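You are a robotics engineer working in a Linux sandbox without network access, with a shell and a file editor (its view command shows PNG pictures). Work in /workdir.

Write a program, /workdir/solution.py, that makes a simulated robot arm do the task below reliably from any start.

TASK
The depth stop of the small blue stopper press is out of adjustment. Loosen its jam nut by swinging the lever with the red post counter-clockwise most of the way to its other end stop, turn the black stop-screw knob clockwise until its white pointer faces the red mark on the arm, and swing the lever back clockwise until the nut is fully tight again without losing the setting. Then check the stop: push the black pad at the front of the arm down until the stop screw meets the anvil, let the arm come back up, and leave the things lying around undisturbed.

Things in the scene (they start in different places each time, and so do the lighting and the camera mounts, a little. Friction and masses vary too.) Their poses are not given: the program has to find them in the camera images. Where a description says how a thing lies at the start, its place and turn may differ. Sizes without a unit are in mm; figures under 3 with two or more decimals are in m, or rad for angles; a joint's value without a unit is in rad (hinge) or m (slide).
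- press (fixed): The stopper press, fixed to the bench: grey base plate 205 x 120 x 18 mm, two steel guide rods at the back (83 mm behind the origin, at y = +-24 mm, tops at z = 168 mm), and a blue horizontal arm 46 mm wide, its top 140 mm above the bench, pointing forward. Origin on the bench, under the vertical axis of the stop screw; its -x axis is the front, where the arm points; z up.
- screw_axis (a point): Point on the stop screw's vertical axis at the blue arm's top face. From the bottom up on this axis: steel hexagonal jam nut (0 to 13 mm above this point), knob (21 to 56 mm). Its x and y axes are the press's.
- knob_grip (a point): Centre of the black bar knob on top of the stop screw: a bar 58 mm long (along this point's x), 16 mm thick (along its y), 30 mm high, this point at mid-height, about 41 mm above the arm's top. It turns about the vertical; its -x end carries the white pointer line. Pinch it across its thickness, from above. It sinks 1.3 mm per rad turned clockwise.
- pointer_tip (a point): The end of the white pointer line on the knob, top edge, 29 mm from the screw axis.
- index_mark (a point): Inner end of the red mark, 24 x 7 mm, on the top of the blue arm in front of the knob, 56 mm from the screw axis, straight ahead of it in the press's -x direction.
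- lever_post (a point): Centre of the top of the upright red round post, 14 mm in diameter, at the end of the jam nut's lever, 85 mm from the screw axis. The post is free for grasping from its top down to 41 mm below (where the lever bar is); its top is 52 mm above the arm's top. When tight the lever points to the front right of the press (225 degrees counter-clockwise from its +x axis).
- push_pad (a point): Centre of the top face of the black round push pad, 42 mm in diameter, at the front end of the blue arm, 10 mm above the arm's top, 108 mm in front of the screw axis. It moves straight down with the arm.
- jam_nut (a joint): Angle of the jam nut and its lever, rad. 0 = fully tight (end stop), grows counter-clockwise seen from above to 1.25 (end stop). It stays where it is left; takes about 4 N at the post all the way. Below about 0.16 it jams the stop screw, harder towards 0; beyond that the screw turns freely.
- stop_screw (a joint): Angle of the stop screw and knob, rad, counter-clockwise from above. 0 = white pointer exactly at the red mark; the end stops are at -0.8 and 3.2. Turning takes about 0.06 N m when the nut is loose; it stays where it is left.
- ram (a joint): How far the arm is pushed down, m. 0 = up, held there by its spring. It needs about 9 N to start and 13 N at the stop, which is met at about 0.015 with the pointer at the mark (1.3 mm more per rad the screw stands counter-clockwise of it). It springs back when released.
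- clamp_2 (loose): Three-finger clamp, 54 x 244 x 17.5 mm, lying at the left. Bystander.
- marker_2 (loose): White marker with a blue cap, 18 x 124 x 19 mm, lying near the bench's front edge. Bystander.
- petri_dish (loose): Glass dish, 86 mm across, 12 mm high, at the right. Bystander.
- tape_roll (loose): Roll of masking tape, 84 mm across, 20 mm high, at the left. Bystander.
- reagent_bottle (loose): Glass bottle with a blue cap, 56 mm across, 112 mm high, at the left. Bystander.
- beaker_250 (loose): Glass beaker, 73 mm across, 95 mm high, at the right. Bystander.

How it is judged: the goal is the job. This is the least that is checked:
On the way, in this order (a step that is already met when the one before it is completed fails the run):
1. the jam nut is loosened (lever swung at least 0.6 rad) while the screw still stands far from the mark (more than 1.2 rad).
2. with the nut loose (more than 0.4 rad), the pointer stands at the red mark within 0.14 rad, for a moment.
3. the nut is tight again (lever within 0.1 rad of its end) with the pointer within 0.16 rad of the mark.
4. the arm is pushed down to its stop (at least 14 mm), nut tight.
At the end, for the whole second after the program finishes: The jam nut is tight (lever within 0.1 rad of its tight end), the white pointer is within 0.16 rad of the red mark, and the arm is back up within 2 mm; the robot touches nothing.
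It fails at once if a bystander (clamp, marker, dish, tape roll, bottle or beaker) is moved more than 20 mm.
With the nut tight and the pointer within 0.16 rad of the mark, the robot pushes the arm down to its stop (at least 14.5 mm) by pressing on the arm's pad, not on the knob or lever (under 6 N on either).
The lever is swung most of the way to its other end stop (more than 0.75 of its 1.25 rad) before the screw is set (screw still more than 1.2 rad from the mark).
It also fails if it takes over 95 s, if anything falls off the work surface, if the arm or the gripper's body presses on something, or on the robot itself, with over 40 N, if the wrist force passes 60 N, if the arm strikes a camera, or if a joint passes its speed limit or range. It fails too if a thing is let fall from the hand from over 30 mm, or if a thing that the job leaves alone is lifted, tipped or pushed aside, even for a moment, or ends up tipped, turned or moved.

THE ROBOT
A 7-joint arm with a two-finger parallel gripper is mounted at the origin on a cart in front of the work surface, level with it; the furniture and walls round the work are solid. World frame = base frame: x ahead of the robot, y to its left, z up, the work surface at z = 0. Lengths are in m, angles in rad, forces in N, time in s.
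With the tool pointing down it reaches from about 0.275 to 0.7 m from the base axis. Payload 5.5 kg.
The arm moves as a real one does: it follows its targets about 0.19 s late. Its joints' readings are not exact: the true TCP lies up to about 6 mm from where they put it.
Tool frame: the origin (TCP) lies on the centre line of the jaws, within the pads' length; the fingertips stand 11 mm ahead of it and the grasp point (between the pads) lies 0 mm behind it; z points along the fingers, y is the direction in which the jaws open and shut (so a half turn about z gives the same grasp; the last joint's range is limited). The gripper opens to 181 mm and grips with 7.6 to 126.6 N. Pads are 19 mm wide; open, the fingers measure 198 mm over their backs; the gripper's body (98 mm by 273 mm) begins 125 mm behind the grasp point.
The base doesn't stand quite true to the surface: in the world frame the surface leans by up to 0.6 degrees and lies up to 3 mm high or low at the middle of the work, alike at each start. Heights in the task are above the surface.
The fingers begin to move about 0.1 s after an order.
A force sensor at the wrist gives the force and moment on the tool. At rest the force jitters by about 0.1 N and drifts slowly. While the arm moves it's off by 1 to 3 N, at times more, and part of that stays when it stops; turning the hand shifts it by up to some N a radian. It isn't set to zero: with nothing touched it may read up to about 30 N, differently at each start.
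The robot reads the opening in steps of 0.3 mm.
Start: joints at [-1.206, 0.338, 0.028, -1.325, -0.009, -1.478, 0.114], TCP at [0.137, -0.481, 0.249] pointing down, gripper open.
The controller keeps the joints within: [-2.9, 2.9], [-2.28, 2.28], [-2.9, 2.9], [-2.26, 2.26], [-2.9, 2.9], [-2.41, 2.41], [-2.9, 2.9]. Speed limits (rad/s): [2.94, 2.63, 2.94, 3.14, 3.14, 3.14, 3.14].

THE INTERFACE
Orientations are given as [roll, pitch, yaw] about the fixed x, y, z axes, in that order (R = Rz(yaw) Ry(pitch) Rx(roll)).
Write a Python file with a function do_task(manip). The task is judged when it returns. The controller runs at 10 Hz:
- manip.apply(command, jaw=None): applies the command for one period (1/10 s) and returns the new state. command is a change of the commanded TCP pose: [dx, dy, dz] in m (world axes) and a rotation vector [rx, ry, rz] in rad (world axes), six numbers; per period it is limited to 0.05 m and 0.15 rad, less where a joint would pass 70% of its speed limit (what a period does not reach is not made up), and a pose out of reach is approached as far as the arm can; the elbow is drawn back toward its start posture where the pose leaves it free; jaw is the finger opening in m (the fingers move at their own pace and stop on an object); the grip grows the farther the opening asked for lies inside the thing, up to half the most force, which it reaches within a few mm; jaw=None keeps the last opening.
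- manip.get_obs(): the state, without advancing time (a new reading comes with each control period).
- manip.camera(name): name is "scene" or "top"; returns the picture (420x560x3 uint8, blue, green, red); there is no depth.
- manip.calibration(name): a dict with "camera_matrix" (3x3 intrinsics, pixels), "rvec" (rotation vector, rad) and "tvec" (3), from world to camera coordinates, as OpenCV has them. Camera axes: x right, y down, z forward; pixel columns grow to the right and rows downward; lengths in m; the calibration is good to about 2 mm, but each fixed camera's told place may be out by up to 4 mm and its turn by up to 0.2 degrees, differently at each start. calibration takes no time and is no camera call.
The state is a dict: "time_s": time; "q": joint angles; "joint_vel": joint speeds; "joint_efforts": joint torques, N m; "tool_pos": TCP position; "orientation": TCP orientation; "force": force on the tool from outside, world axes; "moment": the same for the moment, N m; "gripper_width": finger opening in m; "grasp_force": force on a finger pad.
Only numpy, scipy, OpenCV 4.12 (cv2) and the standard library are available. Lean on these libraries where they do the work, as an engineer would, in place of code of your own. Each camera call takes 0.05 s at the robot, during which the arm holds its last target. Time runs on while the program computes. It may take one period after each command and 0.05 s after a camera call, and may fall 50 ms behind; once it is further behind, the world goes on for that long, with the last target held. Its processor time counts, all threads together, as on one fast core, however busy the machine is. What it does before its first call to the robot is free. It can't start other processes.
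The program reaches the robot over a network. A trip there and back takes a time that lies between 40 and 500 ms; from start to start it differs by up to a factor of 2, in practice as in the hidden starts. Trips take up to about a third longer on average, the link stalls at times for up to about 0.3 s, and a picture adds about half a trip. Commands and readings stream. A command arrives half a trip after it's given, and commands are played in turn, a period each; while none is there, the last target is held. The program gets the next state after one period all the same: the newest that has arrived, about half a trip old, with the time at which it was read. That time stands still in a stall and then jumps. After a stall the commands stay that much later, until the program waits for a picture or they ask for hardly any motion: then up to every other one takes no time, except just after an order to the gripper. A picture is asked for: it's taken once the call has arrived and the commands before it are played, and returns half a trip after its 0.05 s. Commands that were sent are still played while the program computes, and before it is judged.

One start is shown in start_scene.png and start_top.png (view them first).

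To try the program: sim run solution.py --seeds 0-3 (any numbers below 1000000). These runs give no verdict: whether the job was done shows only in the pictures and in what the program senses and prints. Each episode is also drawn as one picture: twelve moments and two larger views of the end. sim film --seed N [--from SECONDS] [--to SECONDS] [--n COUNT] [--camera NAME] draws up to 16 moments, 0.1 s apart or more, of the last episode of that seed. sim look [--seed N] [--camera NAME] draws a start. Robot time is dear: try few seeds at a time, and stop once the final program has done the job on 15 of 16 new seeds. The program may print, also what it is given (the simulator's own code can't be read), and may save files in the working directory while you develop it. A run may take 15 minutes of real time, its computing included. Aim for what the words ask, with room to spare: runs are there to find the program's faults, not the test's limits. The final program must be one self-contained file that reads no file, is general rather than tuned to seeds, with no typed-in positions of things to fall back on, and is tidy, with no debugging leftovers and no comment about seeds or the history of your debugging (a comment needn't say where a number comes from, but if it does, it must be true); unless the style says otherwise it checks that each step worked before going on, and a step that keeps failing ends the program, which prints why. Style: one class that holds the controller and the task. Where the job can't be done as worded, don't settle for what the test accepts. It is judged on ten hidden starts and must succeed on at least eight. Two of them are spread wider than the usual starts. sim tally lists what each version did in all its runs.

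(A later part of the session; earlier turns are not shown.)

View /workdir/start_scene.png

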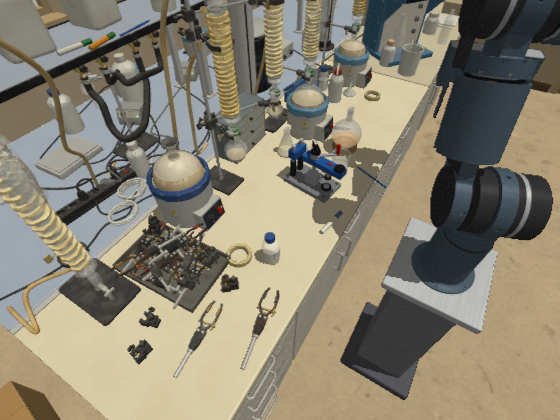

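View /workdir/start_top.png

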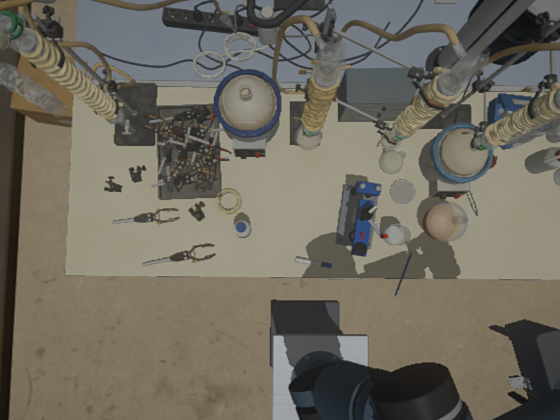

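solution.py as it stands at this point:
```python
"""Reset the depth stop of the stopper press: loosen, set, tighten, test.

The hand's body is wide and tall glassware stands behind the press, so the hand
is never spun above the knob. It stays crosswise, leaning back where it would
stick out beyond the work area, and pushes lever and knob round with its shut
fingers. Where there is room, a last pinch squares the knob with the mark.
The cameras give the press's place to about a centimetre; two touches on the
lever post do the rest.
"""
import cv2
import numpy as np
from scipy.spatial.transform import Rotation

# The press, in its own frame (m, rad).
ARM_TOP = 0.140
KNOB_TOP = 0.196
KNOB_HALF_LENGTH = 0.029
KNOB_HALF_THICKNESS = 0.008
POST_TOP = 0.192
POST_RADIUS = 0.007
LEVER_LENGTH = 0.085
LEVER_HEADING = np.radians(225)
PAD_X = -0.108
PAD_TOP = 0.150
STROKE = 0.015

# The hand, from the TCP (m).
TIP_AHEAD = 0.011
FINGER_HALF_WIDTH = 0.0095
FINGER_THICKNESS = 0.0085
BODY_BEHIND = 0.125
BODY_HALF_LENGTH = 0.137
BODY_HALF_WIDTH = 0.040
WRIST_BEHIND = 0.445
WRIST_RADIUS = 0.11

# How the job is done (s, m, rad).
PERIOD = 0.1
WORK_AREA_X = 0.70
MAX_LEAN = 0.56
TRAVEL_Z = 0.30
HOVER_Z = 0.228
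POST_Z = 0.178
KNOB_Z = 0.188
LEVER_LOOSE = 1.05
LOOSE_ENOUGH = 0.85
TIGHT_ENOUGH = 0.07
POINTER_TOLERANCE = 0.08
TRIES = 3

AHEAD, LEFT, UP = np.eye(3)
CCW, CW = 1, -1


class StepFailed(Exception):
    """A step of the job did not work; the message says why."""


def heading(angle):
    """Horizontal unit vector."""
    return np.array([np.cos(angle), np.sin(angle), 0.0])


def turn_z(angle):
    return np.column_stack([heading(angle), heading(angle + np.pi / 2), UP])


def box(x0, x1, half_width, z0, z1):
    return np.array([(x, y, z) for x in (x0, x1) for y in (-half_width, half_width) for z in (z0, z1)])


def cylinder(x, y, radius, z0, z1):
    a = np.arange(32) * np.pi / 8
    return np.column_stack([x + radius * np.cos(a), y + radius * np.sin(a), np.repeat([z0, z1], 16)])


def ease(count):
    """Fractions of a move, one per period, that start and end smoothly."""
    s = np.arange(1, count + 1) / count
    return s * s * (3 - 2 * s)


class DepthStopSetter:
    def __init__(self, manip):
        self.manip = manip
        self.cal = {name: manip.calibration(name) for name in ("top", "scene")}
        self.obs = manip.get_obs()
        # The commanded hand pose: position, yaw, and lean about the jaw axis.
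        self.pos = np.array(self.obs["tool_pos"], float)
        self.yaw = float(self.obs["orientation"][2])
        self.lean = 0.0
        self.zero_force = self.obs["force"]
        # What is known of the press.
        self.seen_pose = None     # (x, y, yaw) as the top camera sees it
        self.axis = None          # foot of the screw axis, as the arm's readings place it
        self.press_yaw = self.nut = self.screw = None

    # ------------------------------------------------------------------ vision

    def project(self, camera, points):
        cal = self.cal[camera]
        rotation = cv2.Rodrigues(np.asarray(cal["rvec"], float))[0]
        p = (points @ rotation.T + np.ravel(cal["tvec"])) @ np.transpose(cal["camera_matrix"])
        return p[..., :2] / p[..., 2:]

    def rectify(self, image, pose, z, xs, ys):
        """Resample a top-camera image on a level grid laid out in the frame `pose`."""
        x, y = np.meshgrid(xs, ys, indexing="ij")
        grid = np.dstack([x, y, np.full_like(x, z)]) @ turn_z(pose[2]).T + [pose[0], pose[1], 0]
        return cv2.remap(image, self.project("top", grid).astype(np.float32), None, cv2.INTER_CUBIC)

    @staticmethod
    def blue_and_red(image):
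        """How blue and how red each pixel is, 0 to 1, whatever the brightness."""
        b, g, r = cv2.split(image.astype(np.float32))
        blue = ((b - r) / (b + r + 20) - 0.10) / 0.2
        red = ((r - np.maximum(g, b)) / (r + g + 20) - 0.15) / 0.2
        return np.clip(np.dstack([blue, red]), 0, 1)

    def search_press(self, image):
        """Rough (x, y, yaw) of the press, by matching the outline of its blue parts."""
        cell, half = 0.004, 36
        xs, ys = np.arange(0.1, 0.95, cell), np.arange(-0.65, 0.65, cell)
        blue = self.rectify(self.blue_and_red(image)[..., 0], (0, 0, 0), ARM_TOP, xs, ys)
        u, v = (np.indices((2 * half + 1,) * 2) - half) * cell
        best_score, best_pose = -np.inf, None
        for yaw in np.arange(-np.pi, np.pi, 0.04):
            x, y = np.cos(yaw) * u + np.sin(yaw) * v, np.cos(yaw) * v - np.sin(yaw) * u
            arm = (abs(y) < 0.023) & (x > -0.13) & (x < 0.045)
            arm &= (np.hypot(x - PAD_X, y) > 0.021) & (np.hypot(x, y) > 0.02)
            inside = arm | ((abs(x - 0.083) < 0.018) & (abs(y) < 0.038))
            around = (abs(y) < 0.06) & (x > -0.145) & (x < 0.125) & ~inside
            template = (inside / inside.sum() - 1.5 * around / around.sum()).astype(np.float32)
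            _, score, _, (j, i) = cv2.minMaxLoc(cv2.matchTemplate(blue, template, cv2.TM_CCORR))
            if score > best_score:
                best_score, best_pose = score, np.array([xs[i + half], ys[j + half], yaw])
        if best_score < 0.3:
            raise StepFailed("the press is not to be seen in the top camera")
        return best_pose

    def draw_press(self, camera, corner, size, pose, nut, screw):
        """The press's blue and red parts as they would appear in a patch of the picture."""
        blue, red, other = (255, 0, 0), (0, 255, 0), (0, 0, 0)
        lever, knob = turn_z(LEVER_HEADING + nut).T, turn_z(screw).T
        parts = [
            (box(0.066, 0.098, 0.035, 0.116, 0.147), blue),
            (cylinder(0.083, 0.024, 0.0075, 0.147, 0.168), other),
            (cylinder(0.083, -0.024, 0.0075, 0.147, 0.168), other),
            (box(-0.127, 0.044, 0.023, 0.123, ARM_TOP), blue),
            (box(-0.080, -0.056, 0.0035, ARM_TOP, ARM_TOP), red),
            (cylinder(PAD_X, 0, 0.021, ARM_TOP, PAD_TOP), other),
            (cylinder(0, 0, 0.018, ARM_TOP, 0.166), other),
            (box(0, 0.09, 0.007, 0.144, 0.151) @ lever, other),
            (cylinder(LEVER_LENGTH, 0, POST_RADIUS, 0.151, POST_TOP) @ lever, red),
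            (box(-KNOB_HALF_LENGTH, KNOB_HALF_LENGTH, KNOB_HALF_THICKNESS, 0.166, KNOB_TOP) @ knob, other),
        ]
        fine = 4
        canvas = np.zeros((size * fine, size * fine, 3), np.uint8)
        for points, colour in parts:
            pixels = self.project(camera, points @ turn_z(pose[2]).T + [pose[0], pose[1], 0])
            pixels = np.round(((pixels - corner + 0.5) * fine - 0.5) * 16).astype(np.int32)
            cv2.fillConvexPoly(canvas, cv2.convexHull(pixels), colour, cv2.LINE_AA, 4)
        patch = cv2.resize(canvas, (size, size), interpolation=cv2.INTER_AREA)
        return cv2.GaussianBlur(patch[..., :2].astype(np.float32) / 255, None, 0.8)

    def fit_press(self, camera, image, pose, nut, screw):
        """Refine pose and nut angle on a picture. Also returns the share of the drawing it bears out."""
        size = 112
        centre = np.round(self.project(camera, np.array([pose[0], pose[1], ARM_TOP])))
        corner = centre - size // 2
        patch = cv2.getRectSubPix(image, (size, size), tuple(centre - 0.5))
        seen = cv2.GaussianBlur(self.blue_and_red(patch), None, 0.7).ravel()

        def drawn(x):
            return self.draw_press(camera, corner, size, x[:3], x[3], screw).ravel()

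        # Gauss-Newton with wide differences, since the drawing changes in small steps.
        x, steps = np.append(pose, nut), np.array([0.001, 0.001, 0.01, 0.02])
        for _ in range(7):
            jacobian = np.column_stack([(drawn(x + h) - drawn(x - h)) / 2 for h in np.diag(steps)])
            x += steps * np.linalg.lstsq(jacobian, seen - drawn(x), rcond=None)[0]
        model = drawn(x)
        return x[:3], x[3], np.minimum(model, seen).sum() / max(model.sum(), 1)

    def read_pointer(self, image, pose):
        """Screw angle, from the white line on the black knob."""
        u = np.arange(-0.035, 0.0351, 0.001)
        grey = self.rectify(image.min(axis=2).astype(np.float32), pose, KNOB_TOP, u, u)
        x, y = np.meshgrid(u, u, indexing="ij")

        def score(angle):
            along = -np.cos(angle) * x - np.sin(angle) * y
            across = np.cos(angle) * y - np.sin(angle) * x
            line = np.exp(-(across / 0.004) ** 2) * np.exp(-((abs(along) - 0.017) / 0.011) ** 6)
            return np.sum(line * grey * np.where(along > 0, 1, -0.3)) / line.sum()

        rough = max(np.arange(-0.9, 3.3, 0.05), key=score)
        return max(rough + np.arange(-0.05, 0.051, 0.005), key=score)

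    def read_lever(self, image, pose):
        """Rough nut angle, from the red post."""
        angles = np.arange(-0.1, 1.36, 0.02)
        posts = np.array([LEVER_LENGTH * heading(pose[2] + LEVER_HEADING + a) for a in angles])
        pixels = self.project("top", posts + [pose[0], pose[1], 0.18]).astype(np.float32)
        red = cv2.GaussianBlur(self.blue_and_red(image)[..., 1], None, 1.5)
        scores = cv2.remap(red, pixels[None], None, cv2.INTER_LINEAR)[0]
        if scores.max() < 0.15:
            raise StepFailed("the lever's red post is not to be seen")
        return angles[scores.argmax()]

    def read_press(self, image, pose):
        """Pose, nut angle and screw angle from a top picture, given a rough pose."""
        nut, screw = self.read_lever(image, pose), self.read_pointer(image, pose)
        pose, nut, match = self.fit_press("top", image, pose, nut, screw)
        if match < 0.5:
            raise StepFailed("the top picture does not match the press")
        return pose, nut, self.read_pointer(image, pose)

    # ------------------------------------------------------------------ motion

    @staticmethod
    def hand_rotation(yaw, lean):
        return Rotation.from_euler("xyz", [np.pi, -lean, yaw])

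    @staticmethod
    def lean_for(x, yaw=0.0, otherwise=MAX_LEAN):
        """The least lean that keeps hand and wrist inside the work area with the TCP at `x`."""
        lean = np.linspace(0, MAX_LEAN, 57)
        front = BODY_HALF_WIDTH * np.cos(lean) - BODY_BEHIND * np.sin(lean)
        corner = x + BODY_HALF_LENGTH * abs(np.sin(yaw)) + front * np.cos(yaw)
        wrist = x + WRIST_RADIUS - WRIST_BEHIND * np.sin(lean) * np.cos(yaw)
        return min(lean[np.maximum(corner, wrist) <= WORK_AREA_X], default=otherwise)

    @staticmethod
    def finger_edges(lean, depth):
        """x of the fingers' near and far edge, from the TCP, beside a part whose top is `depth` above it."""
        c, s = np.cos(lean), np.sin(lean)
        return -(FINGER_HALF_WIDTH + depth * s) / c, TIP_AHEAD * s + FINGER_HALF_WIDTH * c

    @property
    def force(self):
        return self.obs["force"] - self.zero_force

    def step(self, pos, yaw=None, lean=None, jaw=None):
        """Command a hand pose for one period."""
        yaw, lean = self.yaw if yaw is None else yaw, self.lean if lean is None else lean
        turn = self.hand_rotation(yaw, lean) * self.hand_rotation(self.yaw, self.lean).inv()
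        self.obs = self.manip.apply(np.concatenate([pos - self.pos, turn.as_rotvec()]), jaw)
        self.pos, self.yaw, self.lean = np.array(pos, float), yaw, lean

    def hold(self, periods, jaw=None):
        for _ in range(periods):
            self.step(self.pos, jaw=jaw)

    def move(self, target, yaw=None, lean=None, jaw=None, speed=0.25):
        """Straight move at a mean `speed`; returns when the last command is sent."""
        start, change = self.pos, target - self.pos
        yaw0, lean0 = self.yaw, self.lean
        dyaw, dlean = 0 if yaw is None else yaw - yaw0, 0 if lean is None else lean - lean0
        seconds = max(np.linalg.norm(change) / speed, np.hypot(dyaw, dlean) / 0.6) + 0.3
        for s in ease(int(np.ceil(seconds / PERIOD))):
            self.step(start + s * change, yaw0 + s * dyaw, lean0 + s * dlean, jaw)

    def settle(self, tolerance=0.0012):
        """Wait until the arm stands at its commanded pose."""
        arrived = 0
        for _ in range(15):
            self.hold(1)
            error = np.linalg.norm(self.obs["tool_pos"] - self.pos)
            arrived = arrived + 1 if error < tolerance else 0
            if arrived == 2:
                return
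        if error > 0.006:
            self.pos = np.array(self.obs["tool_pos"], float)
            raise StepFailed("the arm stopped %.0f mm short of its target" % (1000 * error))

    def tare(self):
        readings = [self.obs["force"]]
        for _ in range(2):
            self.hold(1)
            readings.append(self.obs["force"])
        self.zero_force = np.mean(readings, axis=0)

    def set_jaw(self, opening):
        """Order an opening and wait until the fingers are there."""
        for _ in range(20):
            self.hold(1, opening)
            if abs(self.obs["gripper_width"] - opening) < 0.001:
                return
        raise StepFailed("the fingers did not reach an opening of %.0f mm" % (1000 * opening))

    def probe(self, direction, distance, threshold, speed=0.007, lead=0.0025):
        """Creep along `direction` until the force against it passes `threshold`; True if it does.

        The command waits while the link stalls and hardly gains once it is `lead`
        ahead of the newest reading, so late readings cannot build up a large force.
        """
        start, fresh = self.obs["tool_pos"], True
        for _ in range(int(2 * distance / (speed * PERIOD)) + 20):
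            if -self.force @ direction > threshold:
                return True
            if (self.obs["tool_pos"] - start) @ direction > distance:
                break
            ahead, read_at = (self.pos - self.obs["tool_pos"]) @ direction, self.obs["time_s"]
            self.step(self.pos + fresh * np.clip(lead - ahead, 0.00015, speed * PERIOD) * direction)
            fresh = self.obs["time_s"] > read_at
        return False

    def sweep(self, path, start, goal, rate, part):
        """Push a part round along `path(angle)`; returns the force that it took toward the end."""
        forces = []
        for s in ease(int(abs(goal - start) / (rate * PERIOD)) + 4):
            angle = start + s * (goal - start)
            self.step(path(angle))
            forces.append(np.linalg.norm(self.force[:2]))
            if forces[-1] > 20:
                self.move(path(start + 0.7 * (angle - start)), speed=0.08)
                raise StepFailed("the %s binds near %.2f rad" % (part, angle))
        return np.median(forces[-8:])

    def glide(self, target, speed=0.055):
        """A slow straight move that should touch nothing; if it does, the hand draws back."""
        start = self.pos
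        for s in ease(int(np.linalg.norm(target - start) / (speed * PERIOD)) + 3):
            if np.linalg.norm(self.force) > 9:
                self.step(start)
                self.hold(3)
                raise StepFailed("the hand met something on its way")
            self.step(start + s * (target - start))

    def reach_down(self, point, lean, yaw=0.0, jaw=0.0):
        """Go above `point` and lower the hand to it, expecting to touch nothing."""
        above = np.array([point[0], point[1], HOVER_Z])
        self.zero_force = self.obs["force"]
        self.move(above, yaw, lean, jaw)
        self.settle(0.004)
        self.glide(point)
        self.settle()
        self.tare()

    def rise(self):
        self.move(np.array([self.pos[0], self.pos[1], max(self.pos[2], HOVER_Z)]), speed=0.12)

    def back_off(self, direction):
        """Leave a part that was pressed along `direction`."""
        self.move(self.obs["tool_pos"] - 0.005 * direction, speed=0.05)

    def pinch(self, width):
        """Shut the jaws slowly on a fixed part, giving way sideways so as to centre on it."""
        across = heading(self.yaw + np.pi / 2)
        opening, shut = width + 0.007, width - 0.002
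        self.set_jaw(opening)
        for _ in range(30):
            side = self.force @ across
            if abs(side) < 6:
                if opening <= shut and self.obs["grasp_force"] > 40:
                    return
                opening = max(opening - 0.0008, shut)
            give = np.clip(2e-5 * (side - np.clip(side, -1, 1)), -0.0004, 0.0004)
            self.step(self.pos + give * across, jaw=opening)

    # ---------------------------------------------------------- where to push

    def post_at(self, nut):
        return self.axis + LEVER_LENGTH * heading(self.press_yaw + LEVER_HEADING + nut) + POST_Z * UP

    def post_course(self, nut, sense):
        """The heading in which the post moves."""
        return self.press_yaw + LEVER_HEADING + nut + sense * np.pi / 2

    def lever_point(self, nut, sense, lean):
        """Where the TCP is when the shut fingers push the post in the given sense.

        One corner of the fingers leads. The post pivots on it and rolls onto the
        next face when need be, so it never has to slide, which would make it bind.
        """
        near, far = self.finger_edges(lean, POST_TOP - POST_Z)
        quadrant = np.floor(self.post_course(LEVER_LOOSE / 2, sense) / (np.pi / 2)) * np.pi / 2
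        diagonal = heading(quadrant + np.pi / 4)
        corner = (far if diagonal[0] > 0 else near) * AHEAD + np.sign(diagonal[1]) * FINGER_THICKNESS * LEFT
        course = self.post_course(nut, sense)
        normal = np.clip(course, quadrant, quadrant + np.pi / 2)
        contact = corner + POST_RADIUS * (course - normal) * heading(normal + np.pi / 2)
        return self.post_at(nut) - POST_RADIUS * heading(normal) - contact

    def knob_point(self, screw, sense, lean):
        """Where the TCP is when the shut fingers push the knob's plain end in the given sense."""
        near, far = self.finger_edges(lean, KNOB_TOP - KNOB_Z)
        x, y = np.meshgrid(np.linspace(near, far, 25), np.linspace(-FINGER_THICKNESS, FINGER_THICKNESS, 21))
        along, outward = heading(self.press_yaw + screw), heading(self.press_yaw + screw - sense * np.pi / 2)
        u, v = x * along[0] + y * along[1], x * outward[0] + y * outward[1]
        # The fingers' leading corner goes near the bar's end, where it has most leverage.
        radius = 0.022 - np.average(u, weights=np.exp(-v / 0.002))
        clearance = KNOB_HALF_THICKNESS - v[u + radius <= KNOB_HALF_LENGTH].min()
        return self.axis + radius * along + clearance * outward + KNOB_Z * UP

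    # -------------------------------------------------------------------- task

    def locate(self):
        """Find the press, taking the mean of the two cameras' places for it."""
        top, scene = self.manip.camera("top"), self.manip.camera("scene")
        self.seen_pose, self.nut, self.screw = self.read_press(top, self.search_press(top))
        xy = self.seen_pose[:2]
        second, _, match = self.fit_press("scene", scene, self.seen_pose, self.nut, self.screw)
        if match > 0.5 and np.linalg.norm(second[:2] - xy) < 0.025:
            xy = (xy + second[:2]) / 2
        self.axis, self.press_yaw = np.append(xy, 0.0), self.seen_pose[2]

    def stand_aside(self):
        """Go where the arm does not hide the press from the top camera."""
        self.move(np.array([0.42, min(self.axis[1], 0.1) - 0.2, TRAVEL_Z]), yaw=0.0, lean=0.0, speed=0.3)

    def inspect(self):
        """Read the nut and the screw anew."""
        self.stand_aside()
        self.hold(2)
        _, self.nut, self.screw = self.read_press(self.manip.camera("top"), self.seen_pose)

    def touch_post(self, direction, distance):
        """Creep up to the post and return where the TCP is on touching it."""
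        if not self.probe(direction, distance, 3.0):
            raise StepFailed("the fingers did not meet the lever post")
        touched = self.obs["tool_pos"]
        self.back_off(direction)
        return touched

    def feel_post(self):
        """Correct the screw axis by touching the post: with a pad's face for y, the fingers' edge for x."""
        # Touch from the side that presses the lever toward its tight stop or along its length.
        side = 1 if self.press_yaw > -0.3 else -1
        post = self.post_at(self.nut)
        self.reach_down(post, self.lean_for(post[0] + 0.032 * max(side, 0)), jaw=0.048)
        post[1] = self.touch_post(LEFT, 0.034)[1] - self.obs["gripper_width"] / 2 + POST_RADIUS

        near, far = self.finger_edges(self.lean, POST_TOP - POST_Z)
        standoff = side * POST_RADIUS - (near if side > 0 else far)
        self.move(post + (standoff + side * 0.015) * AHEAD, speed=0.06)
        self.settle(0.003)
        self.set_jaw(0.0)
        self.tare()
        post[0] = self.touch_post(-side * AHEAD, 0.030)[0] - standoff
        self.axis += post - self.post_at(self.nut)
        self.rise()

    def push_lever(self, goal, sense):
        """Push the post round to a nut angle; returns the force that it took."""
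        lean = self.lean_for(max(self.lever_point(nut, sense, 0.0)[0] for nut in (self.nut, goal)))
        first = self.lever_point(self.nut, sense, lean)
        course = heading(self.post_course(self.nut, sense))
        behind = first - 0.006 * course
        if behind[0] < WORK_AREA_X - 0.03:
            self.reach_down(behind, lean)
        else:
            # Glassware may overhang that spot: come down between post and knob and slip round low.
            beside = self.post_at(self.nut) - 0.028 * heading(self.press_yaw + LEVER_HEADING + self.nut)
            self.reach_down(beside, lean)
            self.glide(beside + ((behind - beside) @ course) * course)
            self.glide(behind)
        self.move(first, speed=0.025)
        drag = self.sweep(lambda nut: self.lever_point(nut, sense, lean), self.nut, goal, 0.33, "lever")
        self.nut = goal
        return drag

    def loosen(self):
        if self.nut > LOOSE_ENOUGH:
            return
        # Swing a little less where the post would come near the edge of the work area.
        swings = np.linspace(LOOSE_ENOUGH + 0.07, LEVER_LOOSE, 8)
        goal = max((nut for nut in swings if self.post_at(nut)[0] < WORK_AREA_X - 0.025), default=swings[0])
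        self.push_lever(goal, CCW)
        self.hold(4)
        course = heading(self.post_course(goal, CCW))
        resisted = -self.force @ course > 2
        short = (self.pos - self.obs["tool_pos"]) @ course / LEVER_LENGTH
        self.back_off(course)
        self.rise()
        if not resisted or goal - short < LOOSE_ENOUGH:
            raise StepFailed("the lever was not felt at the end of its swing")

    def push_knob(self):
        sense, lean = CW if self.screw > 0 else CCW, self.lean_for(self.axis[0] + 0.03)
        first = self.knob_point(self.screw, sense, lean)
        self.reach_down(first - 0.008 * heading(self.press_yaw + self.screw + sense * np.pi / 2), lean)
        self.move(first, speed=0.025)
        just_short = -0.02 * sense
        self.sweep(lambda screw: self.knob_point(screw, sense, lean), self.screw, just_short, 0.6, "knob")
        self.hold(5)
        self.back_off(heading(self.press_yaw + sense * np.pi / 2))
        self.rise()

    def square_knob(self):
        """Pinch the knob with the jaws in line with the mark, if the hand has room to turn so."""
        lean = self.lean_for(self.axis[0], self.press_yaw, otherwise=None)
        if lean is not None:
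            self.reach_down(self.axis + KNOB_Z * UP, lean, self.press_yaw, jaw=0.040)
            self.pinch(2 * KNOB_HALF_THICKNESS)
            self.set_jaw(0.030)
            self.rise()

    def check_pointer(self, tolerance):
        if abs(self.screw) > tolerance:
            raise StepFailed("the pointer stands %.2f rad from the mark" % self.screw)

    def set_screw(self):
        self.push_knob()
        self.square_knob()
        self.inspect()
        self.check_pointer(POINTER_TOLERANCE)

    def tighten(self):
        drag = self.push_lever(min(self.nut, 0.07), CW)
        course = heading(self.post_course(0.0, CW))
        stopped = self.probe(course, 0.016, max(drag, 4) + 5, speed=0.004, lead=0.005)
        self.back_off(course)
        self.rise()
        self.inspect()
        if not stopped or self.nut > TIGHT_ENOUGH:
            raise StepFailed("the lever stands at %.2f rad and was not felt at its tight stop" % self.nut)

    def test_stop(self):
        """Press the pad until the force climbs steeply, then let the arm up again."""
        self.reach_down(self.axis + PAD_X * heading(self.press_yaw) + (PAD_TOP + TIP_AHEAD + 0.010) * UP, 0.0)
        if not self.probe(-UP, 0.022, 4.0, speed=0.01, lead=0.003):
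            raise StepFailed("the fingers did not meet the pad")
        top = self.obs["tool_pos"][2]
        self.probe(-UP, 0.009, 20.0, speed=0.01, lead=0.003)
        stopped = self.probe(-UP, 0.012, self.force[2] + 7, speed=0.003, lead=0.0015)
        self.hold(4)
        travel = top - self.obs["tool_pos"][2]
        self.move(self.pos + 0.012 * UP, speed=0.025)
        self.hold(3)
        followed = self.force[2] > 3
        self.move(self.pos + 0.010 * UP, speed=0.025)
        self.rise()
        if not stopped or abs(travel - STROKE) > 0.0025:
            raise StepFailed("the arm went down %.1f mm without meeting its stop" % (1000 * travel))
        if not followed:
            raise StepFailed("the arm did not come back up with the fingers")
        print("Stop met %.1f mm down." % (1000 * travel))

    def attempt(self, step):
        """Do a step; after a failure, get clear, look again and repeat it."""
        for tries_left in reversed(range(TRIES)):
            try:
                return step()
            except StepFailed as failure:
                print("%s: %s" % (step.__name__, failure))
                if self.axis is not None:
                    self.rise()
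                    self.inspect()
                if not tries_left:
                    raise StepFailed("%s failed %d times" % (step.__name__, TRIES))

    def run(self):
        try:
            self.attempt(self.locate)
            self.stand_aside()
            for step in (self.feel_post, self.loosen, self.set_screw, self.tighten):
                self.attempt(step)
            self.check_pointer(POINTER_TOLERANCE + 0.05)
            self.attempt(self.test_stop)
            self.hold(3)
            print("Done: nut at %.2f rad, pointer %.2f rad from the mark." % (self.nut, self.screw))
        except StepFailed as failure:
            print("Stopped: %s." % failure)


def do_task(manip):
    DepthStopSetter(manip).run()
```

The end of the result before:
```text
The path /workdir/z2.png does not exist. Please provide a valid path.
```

```bash
cd /workdir; python3 -c "
import cv2,numpy as np
from solution import *
a=cv2.imread('pics/look_3.png');print(a.shape);a=a[140:260,230:350];f=DepthStopSetter.blue_and_red(a)
cv2.imwrite('z2.png',cv2.resize(np.hstack([a,np.dstack([f[...,0],0*f[...,0],f[...,1]])*255]).astype(np.uint8),None,fx=6,fy=6,interpolation=0))"
```

View /workdir/z2.png

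View /workdir/pics/film_74_106.png

```text
(420, 560, 3)
```

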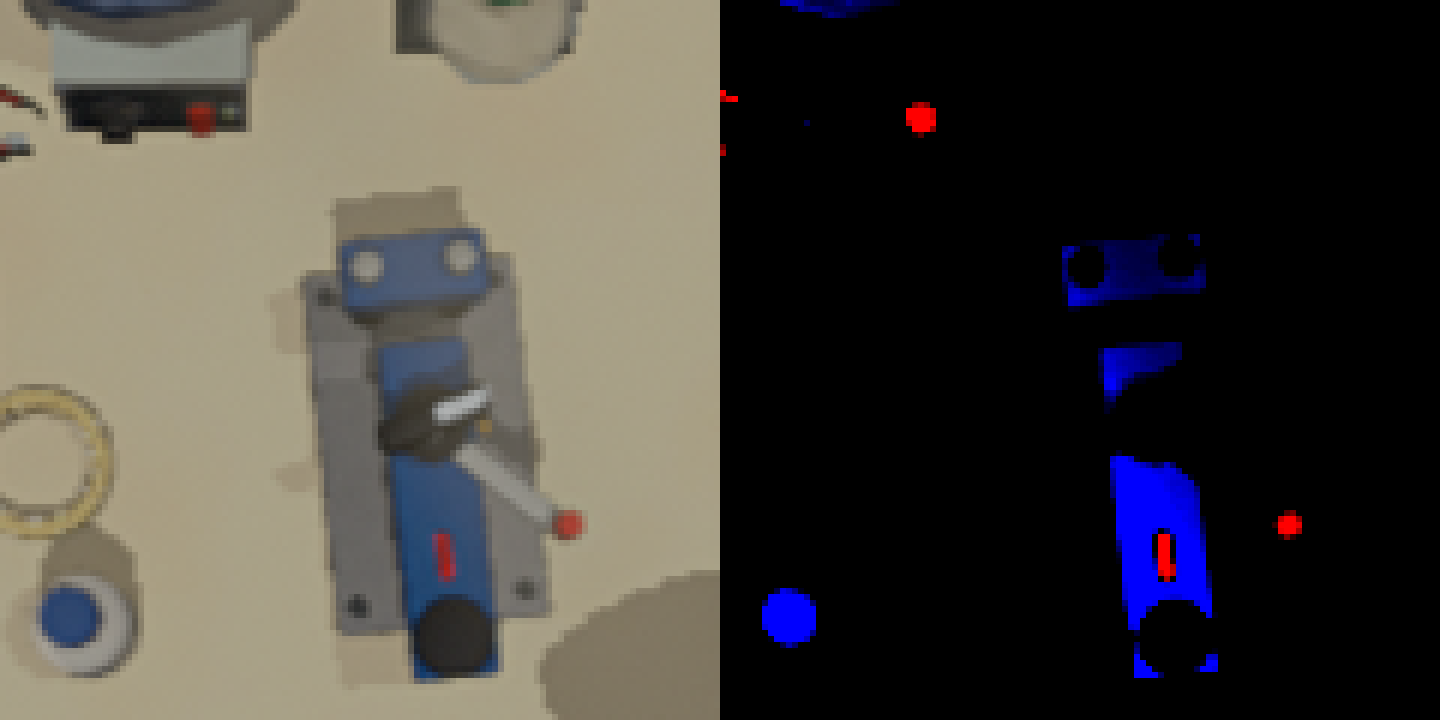

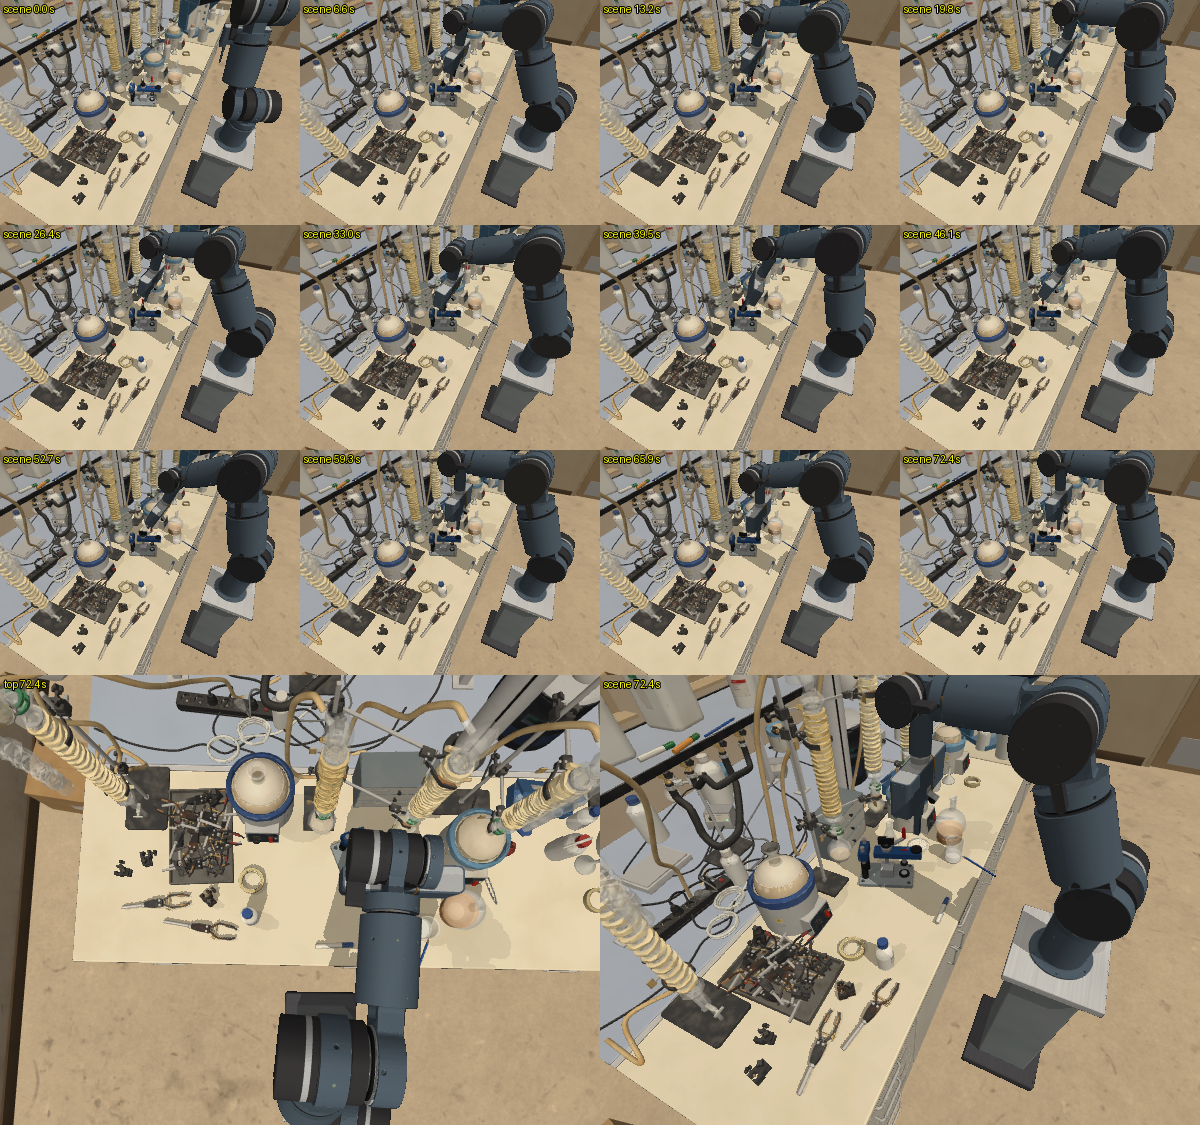

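```bash
cd /workdir; cp solution.py old.py; python3 - <<'E'
s=open('solution.py').read()
s=s.replace('''0 to 1, whatever the brightness."""''','''0 to 1. Ratios hold up in shade, the difference in glare."""''')
s=s.replace("blue = ((b - r) / (b + r + 20) - 0.10) / 0.2","blue = np.maximum(((b - r) / (b + r + 20) - 0.10) / 0.2, (b - r - 20) / 25)")
s=s.replace("if match < 0.5:","if match < 0.4:").replace("if best_score < 0.3:","if best_score < 0.25:")
open('solution.py','w').write(s)
E
python3 - <<'E'
import pickle,glob,numpy as np,cv2,old,solution
np.set_printoptions(suppress=True,linewidth=200)
for f in sorted(glob.glob('logs/*')):
    L,p,cal=pickle.load(open(f,'rb'));T=[im for n,im in p if n=='top'];S=[im for n,im in p if n=='scene'][0];o=[]
    for M in(old,solution):
        s=M.DepthStopSetter.__new__(M.DepthStopSetter);s.cal=cal;pose,n,a=s.read_press(T[0],s.search_press(T[0]))
        o.append(np.r_[pose,s.fit_press('top',T[0],pose,n,a)[2],s.fit_press('scene',S,pose,n,a)[2],s.read_press(T[-1],pose)[1:]])
    print(f,((o[1]-o[0])[:3]*1e3).round(1),o[0][3:].round(2),o[1][3:].round(2))
a=cv2.imread('pics/look_3.png')[140:260,230:350];print(old.DepthStopSetter.blue_and_red(a)[38:52,56:82,0].sum(),solution.DepthStopSetter.blue_and_red(a)[38:52,56:82,0].sum())
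E
```

```text
logs/106433.pkl [ 0.  -0.  -0.1] [ 0.92  0.9  -0.    0.04] [ 0.92  0.92 -0.    0.04]
logs/120827.pkl [ 0.1 -0.1 -0.2] [ 0.8   0.68 -0.   -0.01] [ 0.81  0.73 -0.   -0.01]
logs/124331.pkl [-0.  0.  0.] [0.93 0.67 0.01 0.01] [0.93 0.7  0.01 0.01]
logs/126924.pkl [-0.  -0.   0.1] [ 0.88  0.9  -0.01  0.  ] [ 0.89  0.9  -0.01  0.  ]
logs/134322.pkl [-0.  -0.1  0.4] [ 0.89  0.6  -0.    0.  ] [ 0.9   0.67 -0.    0.  ]
logs/138715.pkl [0.1 0.  0.2] [0.92 0.91 0.01 0.02] [0.93 0.92 0.01 0.03]
logs/142272.pkl [ 0.1 -0.1  0.7] [0.93 0.92 0.01 0.04] [0.94 0.93 0.01 0.03]
logs/143728.pkl [ 0.  -0.   0.2] [0.93 0.91 0.   0.04] [0.93 0.92 0.   0.04]
logs/146128.pkl [ 0.1 -0.1 -0.2] [0.9  0.59 0.   0.01] [0.9  0.62 0.   0.01]
logs/148446.pkl [ 0.1 -0.1 -0.1] [0.91 0.74 0.01 0.02] [0.92 0.77 0.01 0.02]
logs/148562.pkl [ 0.1 -0.1  0. ] [ 0.92  0.92  0.   -0.  ] [ 0.93  0.94  0.   -0.01]
logs/149998.pkl [ 0.1 -0.   0.2] [ 0.92  0.92 -0.    0.02] [ 0.92  0.93 -0.    0.01]
logs/152148.pkl [ 0.1  0.  -0.2] [ 0.92  0.74  0.01 -0.03] [ 0.93  0.8   0.01 -0.02]
logs/152614.pkl [ 0.1 -0.  -0.2] [ 0.91  0.91 -0.    0.01] [ 0.92  0.93 -0.01  0.  ]
logs/152724.pkl [-0.  -0.   0.3] [ 0.88  0.71 -0.01  0.01] [ 0.88  0.77 -0.01  0.01]
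logs/157531.pkl [0.  0.  0.2] [ 0.9   0.92  0.01 -0.01] [ 0.9   0.93  0.01 -0.01]
56.03974 95.56765
```

```bash
cd /workdir; python3 -m pyflakes solution.py 2>&1|head; awk 'length>120' solution.py; grep -n "print\|#X" solution.py; sed -n '/def glide/,$p' solution.py | head -60; sim run solution.py --seeds 5000-5007
```

```text
539:        print("Stop met %.1f mm down." % (1000 * travel))
547:                print("%s: %s" % (step.__name__, failure))
563:            print("Done: nut at %.2f rad, pointer %.2f rad from the mark." % (self.nut, self.screw))
565:            print("Stopped: %s." % failure)
    def glide(self, target, speed=0.055):
        """A slow straight move that should touch nothing; if it does, the hand draws back."""
        start = self.pos
        for s in ease(int(np.linalg.norm(target - start) / (speed * PERIOD)) + 3):
            if np.linalg.norm(self.force) > 9:
                self.step(start)
                self.hold(3)
                raise StepFailed("the hand met something on its way")
            self.step(start + s * (target - start))

    def reach_down(self, point, lean, yaw=0.0, jaw=0.0):
        """Go above `point` and lower the hand to it, expecting to touch nothing."""
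        above = np.array([point[0], point[1], HOVER_Z])
        self.zero_force = self.obs["force"]
        self.move(above, yaw, lean, jaw)
        self.settle(0.004)
        self.glide(point)
        self.settle()
        self.tare()

    def rise(self):
        self.move(np.array([self.pos[0], self.pos[1], max(self.pos[2], HOVER_Z)]), speed=0.12)

    def back_off(self, direction):
        """Leave a part that was pressed along `direction`."""
        self.move(self.obs["tool_pos"] - 0.005 * direction, speed=0.05)

    def pinch(self, width):
        """Shut the jaws slowly on a fixed part, giving way sideways so as to centre on it."""
        across = heading(self.yaw + np.pi / 2)
        opening, shut = width + 0.007, width - 0.002
        self.set_jaw(opening)
        for _ in range(30):
            side = self.force @ across
            if abs(side) < 6:
                if opening <= shut and self.obs["grasp_force"] > 40:
                    return
                opening = max(opening - 0.0008, shut)
            give = np.clip(2e-5 * (side - np.clip(side, -1, 1)), -0.0004, 0.0004)
            self.step(self.pos + give * across, jaw=opening)

    # ---------------------------------------------------------- where to push

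    def post_at(self, nut):
        return self.axis + LEVER_LENGTH * heading(self.press_yaw + LEVER_HEADING + nut) + POST_Z * UP

    def post_course(self, nut, sense):
        """The heading in which the post moves."""
        return self.press_yaw + LEVER_HEADING + nut + sense * np.pi / 2

    def lever_point(self, nut, sense, lean):
        """Where the TCP is when the shut fingers push the post in the given sense.

        One corner of the fingers leads. The post pivots on it and rolls onto the
        next face when need be, so it never has to slide, which would make it bind.
        """
        near, far = self.finger_edges(lean, POST_TOP - POST_Z)
        quadrant = np.floor(self.post_course(LEVER_LOOSE / 2, sense) / (np.pi / 2)) * np.pi / 2
        diagonal = heading(quadrant + np.pi / 4)
        corner = (far if diagonal[0] > 0 else near) * AHEAD + np.sign(diagonal[1]) * FINGER_THICKNESS * LEFT
seed 5000: ran (66.43 s, 0.42 s of it while the program computed)
  peaks (forces smoothed over 0.04 s; joint_speed as a share of its limit): {'wrist_N': 25.65, 'joint_speed': 0.36}
  printed:
    Stop met 15.4 mm down.
    Done: nut at 0.02 rad, pointer 0.03 rad from the mark.
seed 5001: ran (71.31 s, 0.41 s of it while the program computed)
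  peaks (forces smoothed over 0.04 s; joint_speed as a share of its limit): {'wrist_N': 22.44, 'joint_speed': 0.22}
  printed:
    Stop met 15.5 mm down.
    Done: nut at 0.00 rad, pointer 0.01 rad from the mark.
seed 5002: ran (65.08 s, 0.28 s of it while the program computed)
  peaks (forces smoothed over 0.04 s; joint_speed as a share of its limit): {'wrist_N': 24.58, 'joint_speed': 0.33}
  printed:
    Stop met 15.4 mm down.
    Done: nut at 0.00 rad, pointer 0.01 rad from the mark.
seed 5003: ran (71.63 s, 0.63 s of it while the program computed)
  peaks (forces smoothed over 0.04 s; joint_speed as a share of its limit): {'wrist_N': 23.48, 'joint_speed': 0.24}
  printed:
    Stop met 15.4 mm down.
    Done: nut at -0.01 rad, pointer -0.06 rad from the mark.
seed 5004: ran (68.93 s, 0.43 s of it while the program computed)
  peaks (forces smoothed over 0.04 s; joint_speed as a share of its limit): {'wrist_N': 21.68, 'joint_speed': 0.25}
  printed:
    Stop met 15.7 mm down.
    Done: nut at -0.01 rad, pointer -0.00 rad from the mark.
seed 5005: ran (70.93 s, 0.72 s of it while the program computed)
  peaks (forces smoothed over 0.04 s; joint_speed as a share of its limit): {'wrist_N': 23.81, 'joint_speed': 0.21}
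  printed:
    Stop met 15.5 mm down.
    Done: nut at 0.00 rad, pointer 0.01 rad from the mark.
seed 5006: ran (66.28 s, 0.48 s of it while the program computed)
  peaks (forces smoothed over 0.04 s; joint_speed as a share of its limit): {'wrist_N': 23.87, 'joint_speed': 0.25}
  printed:
    Stop met 15.7 mm down.
    Done: nut at -0.00 rad, pointer -0.04 rad from the mark.
seed 5007: ran (65.9 s, 0.34 s of it while the program computed)
  peaks (forces smoothed over 0.04 s; joint_speed as a share of its limit): {'wrist_N': 24.22, 'joint_speed': 0.2}
  printed:
    Stop met 15.8 mm down.
    Done: nut at -0.01 rad, pointer 0.03 rad from the mark.
seed 5000 drawn, picture: /workdir/pics/film_85_5000.png
seed 5001 drawn, picture: /workdir/pics/film_85_5001.png
seed 5002 drawn, picture: /workdir/pics/film_85_5002.png
seed 5003 drawn, picture: /workdir/pics/film_85_5003.png
seed 5004 drawn, picture: /workdir/pics/film_85_5004.png
seed 5005 drawn, picture: /workdir/pics/film_85_5005.png
seed 5006 drawn, picture: /workdir/pics/film_85_5006.png
seed 5007 drawn, picture: /workdir/pics/film_85_5007.png
8 run
```

```bash
cd /workdir; sim run solution.py --seeds 5008-5015; sim tally; python3 - <<'E'
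import cv2,glob,numpy as np
T=[]
for s in range(5000,5016):
    a=cv2.imread(sorted(glob.glob('pics/film_*_%d.png'%s))[-1]);e=a[675:,600:][130:370,170:400]
    b=cv2.resize(a[:225,:300],(600,450),interpolation=2)[130:370,170:400];T.append(np.hstack([b,e]))
cv2.imwrite('z.png',np.vstack([np.hstack(T[i:i+4]) for i in range(0,16,4)]))
E
```

View /workdir/z.png

```text
seed 5008: ran (66.78 s, 0.57 s of it while the program computed)
  peaks (forces smoothed over 0.04 s; joint_speed as a share of its limit): {'wrist_N': 23.76, 'joint_speed': 0.18}
  printed:
    Stop met 15.6 mm down.
    Done: nut at 0.00 rad, pointer 0.00 rad from the mark.
seed 5009: ran (69.18 s, 0.66 s of it while the program computed)
  peaks (forces smoothed over 0.04 s; joint_speed as a share of its limit): {'wrist_N': 24.82, 'joint_speed': 0.21}
  printed:
    Stop met 15.8 mm down.
    Done: nut at 0.00 rad, pointer 0.00 rad from the mark.
seed 5010: ran (69.98 s, 0.6 s of it while the program computed)
  peaks (forces smoothed over 0.04 s; joint_speed as a share of its limit): {'wrist_N': 23.58, 'joint_speed': 0.33}
  printed:
    Stop met 15.6 mm down.
    Done: nut at 0.01 rad, pointer 0.01 rad from the mark.
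seed 5011: ran (67.53 s, 0.33 s of it while the program computed)
  peaks (forces smoothed over 0.04 s; joint_speed as a share of its limit): {'wrist_N': 25.61, 'joint_speed': 0.3}
  printed:
    Stop met 15.6 mm down.
    Done: nut at -0.01 rad, pointer -0.03 rad from the mark.
seed 5012: ran (68.57 s, 0.6 s of it while the program computed)
  peaks (forces smoothed over 0.04 s; joint_speed as a share of its limit): {'wrist_N': 25.11, 'joint_speed': 0.26}
  printed:
    Stop met 15.7 mm down.
    Done: nut at 0.00 rad, pointer 0.03 rad from the mark.
seed 5013: ran (66.79 s, 0.46 s of it while the program computed)
  peaks (forces smoothed over 0.04 s; joint_speed as a share of its limit): {'wrist_N': 23.91, 'joint_speed': 0.24}
  printed:
    Stop met 15.7 mm down.
    Done: nut at 0.01 rad, pointer 0.01 rad from the mark.
seed 5014: ran (67.9 s, 0.45 s of it while the program computed)
  peaks (forces smoothed over 0.04 s; joint_speed as a share of its limit): {'wrist_N': 24.56, 'joint_speed': 0.19}
  printed:
    Stop met 15.7 mm down.
    Done: nut at -0.00 rad, pointer -0.04 rad from the mark.
seed 5015: ran (67.95 s, 0.45 s of it while the program computed)
  peaks (forces smoothed over 0.04 s; joint_speed as a share of its limit): {'wrist_N': 23.46, 'joint_speed': 0.21}
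  printed:
    Stop met 15.7 mm down.
    Done: nut at -0.01 rad, pointer 0.01 rad from the mark.
seed 5008 drawn, picture: /workdir/pics/film_93_5008.png
seed 5009 drawn, picture: /workdir/pics/film_93_5009.png
seed 5010 drawn, picture: /workdir/pics/film_93_5010.png
seed 5011 drawn, picture: /workdir/pics/film_93_5011.png
seed 5012 drawn, picture: /workdir/pics/film_93_5012.png
seed 5013 drawn, picture: /workdir/pics/film_93_5013.png
seed 5014 drawn, picture: /workdir/pics/film_93_5014.png
seed 5015 drawn, picture: /workdir/pics/film_93_5015.png
8 run
version 1, grab.py: 12 runs, on seeds 0-11; peak wrist force 0 N, highest fall 0 mm, largest shift of a thing to be left alone 0 mm
version 2, exp1.py: 1 runs, on seeds 0; peak wrist force 1 N, highest fall 0 mm, largest shift of a thing to be left alone 0 mm
version 3, exp2.py: 1 runs, on seeds 0; peak wrist force 42 N, highest fall 0 mm, largest shift of a thing to be left alone 0 mm
version 4, dev.py: 1 runs, on seeds 0; peak wrist force 44 N, highest fall 0 mm, largest shift of a thing to be left alone 0 mm
version 5, exp3.py: 1 runs, on seeds 2; peak wrist force 15 N, highest fall 0 mm, largest shift of a thing to be left alone 0 mm
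version 6, dev.py: 1 runs, on seeds 0; peak wrist force 57 N, highest fall 0 mm, largest shift of a thing to be left alone 0 mm
version 7, dev.py: 3 runs, on seeds 0-2; peak wrist force 23 N, highest fall 0 mm, largest shift of a thing to be left alone 0 mm
version 8, dev.py: 4 runs, on seeds 0-3; peak wrist force 45 N, highest fall 0 mm, largest shift of a thing to be left alone 0 mm
version 9, dev.py: 6 runs, on seeds 3-8; peak wrist force 25 N, highest fall 0 mm, largest shift of a thing to be left alone 0 mm
version 10, dev.py: 7 runs, on seeds 9-11,106,127-128,139; peak wrist force 25 N, highest fall 0 mm, largest shift of a thing to be left alone 0 mm
version 11, survey.py: 40 runs, on seeds 100-139; peak wrist force 0 N, highest fall 0 mm, largest shift of a thing to be left alone 0 mm
version 12, solution.py as it stands: 16 runs, on seeds 5000-5015; peak wrist force 26 N, highest fall 0 mm, largest shift of a thing to be left alone 0 mm
```

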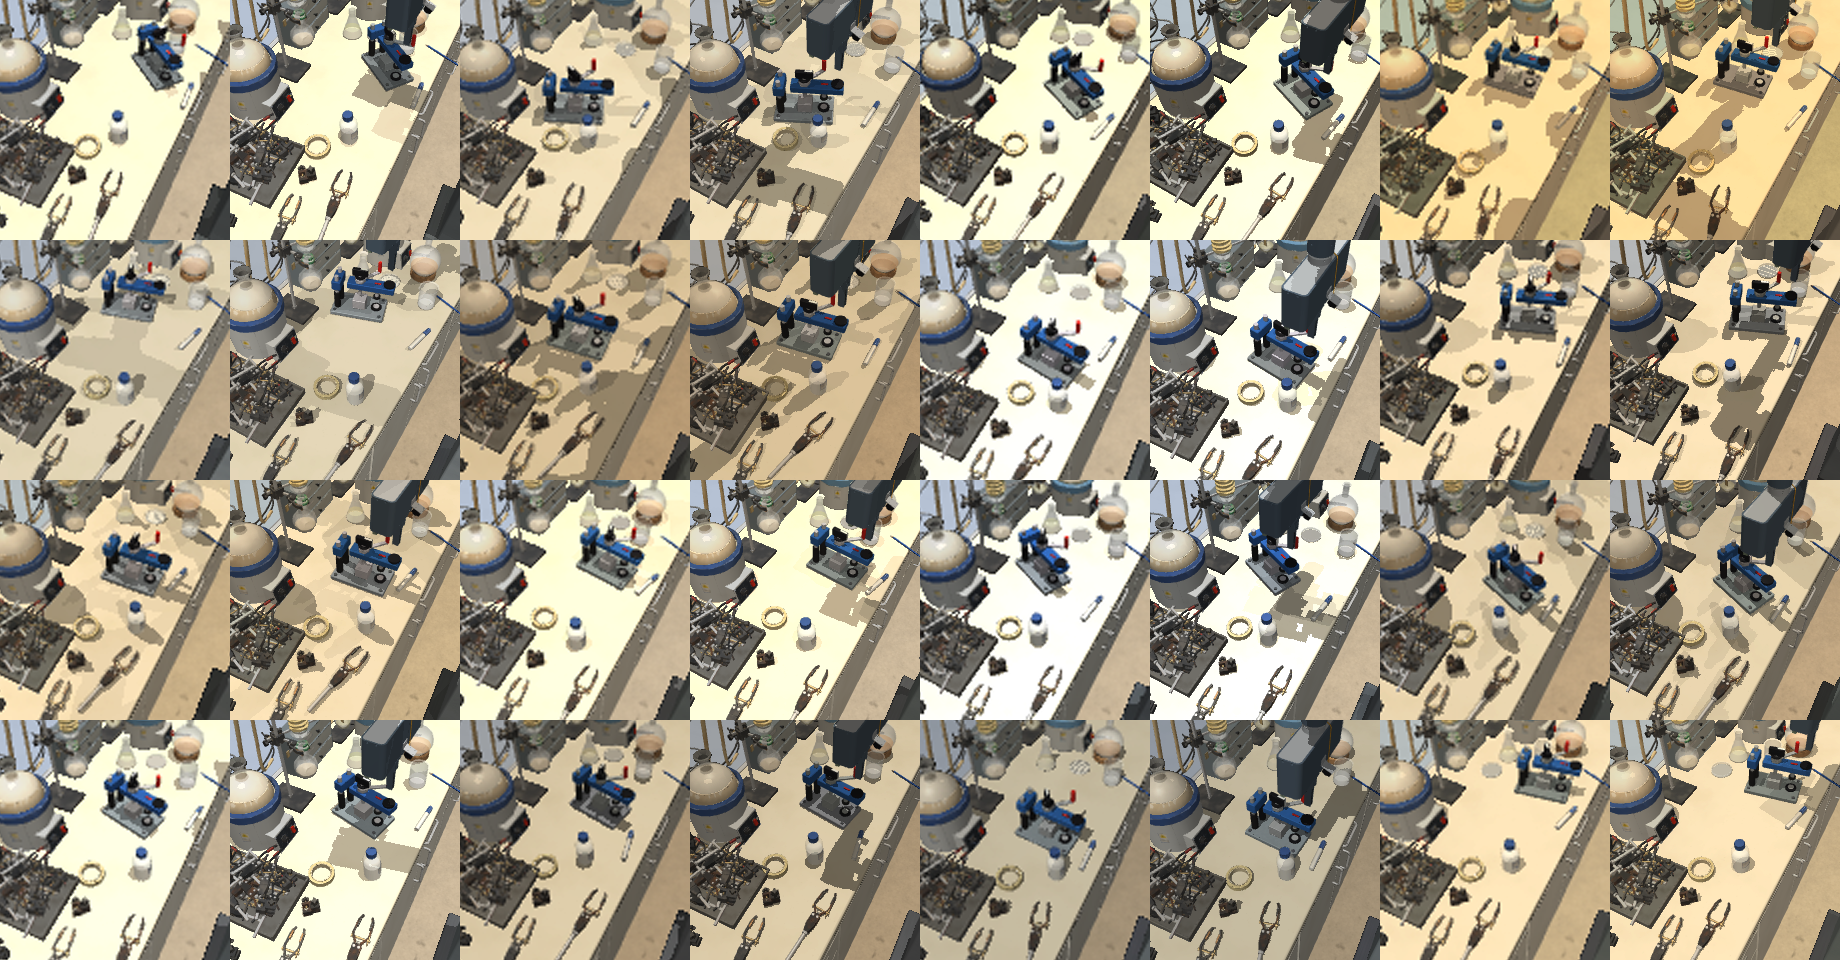

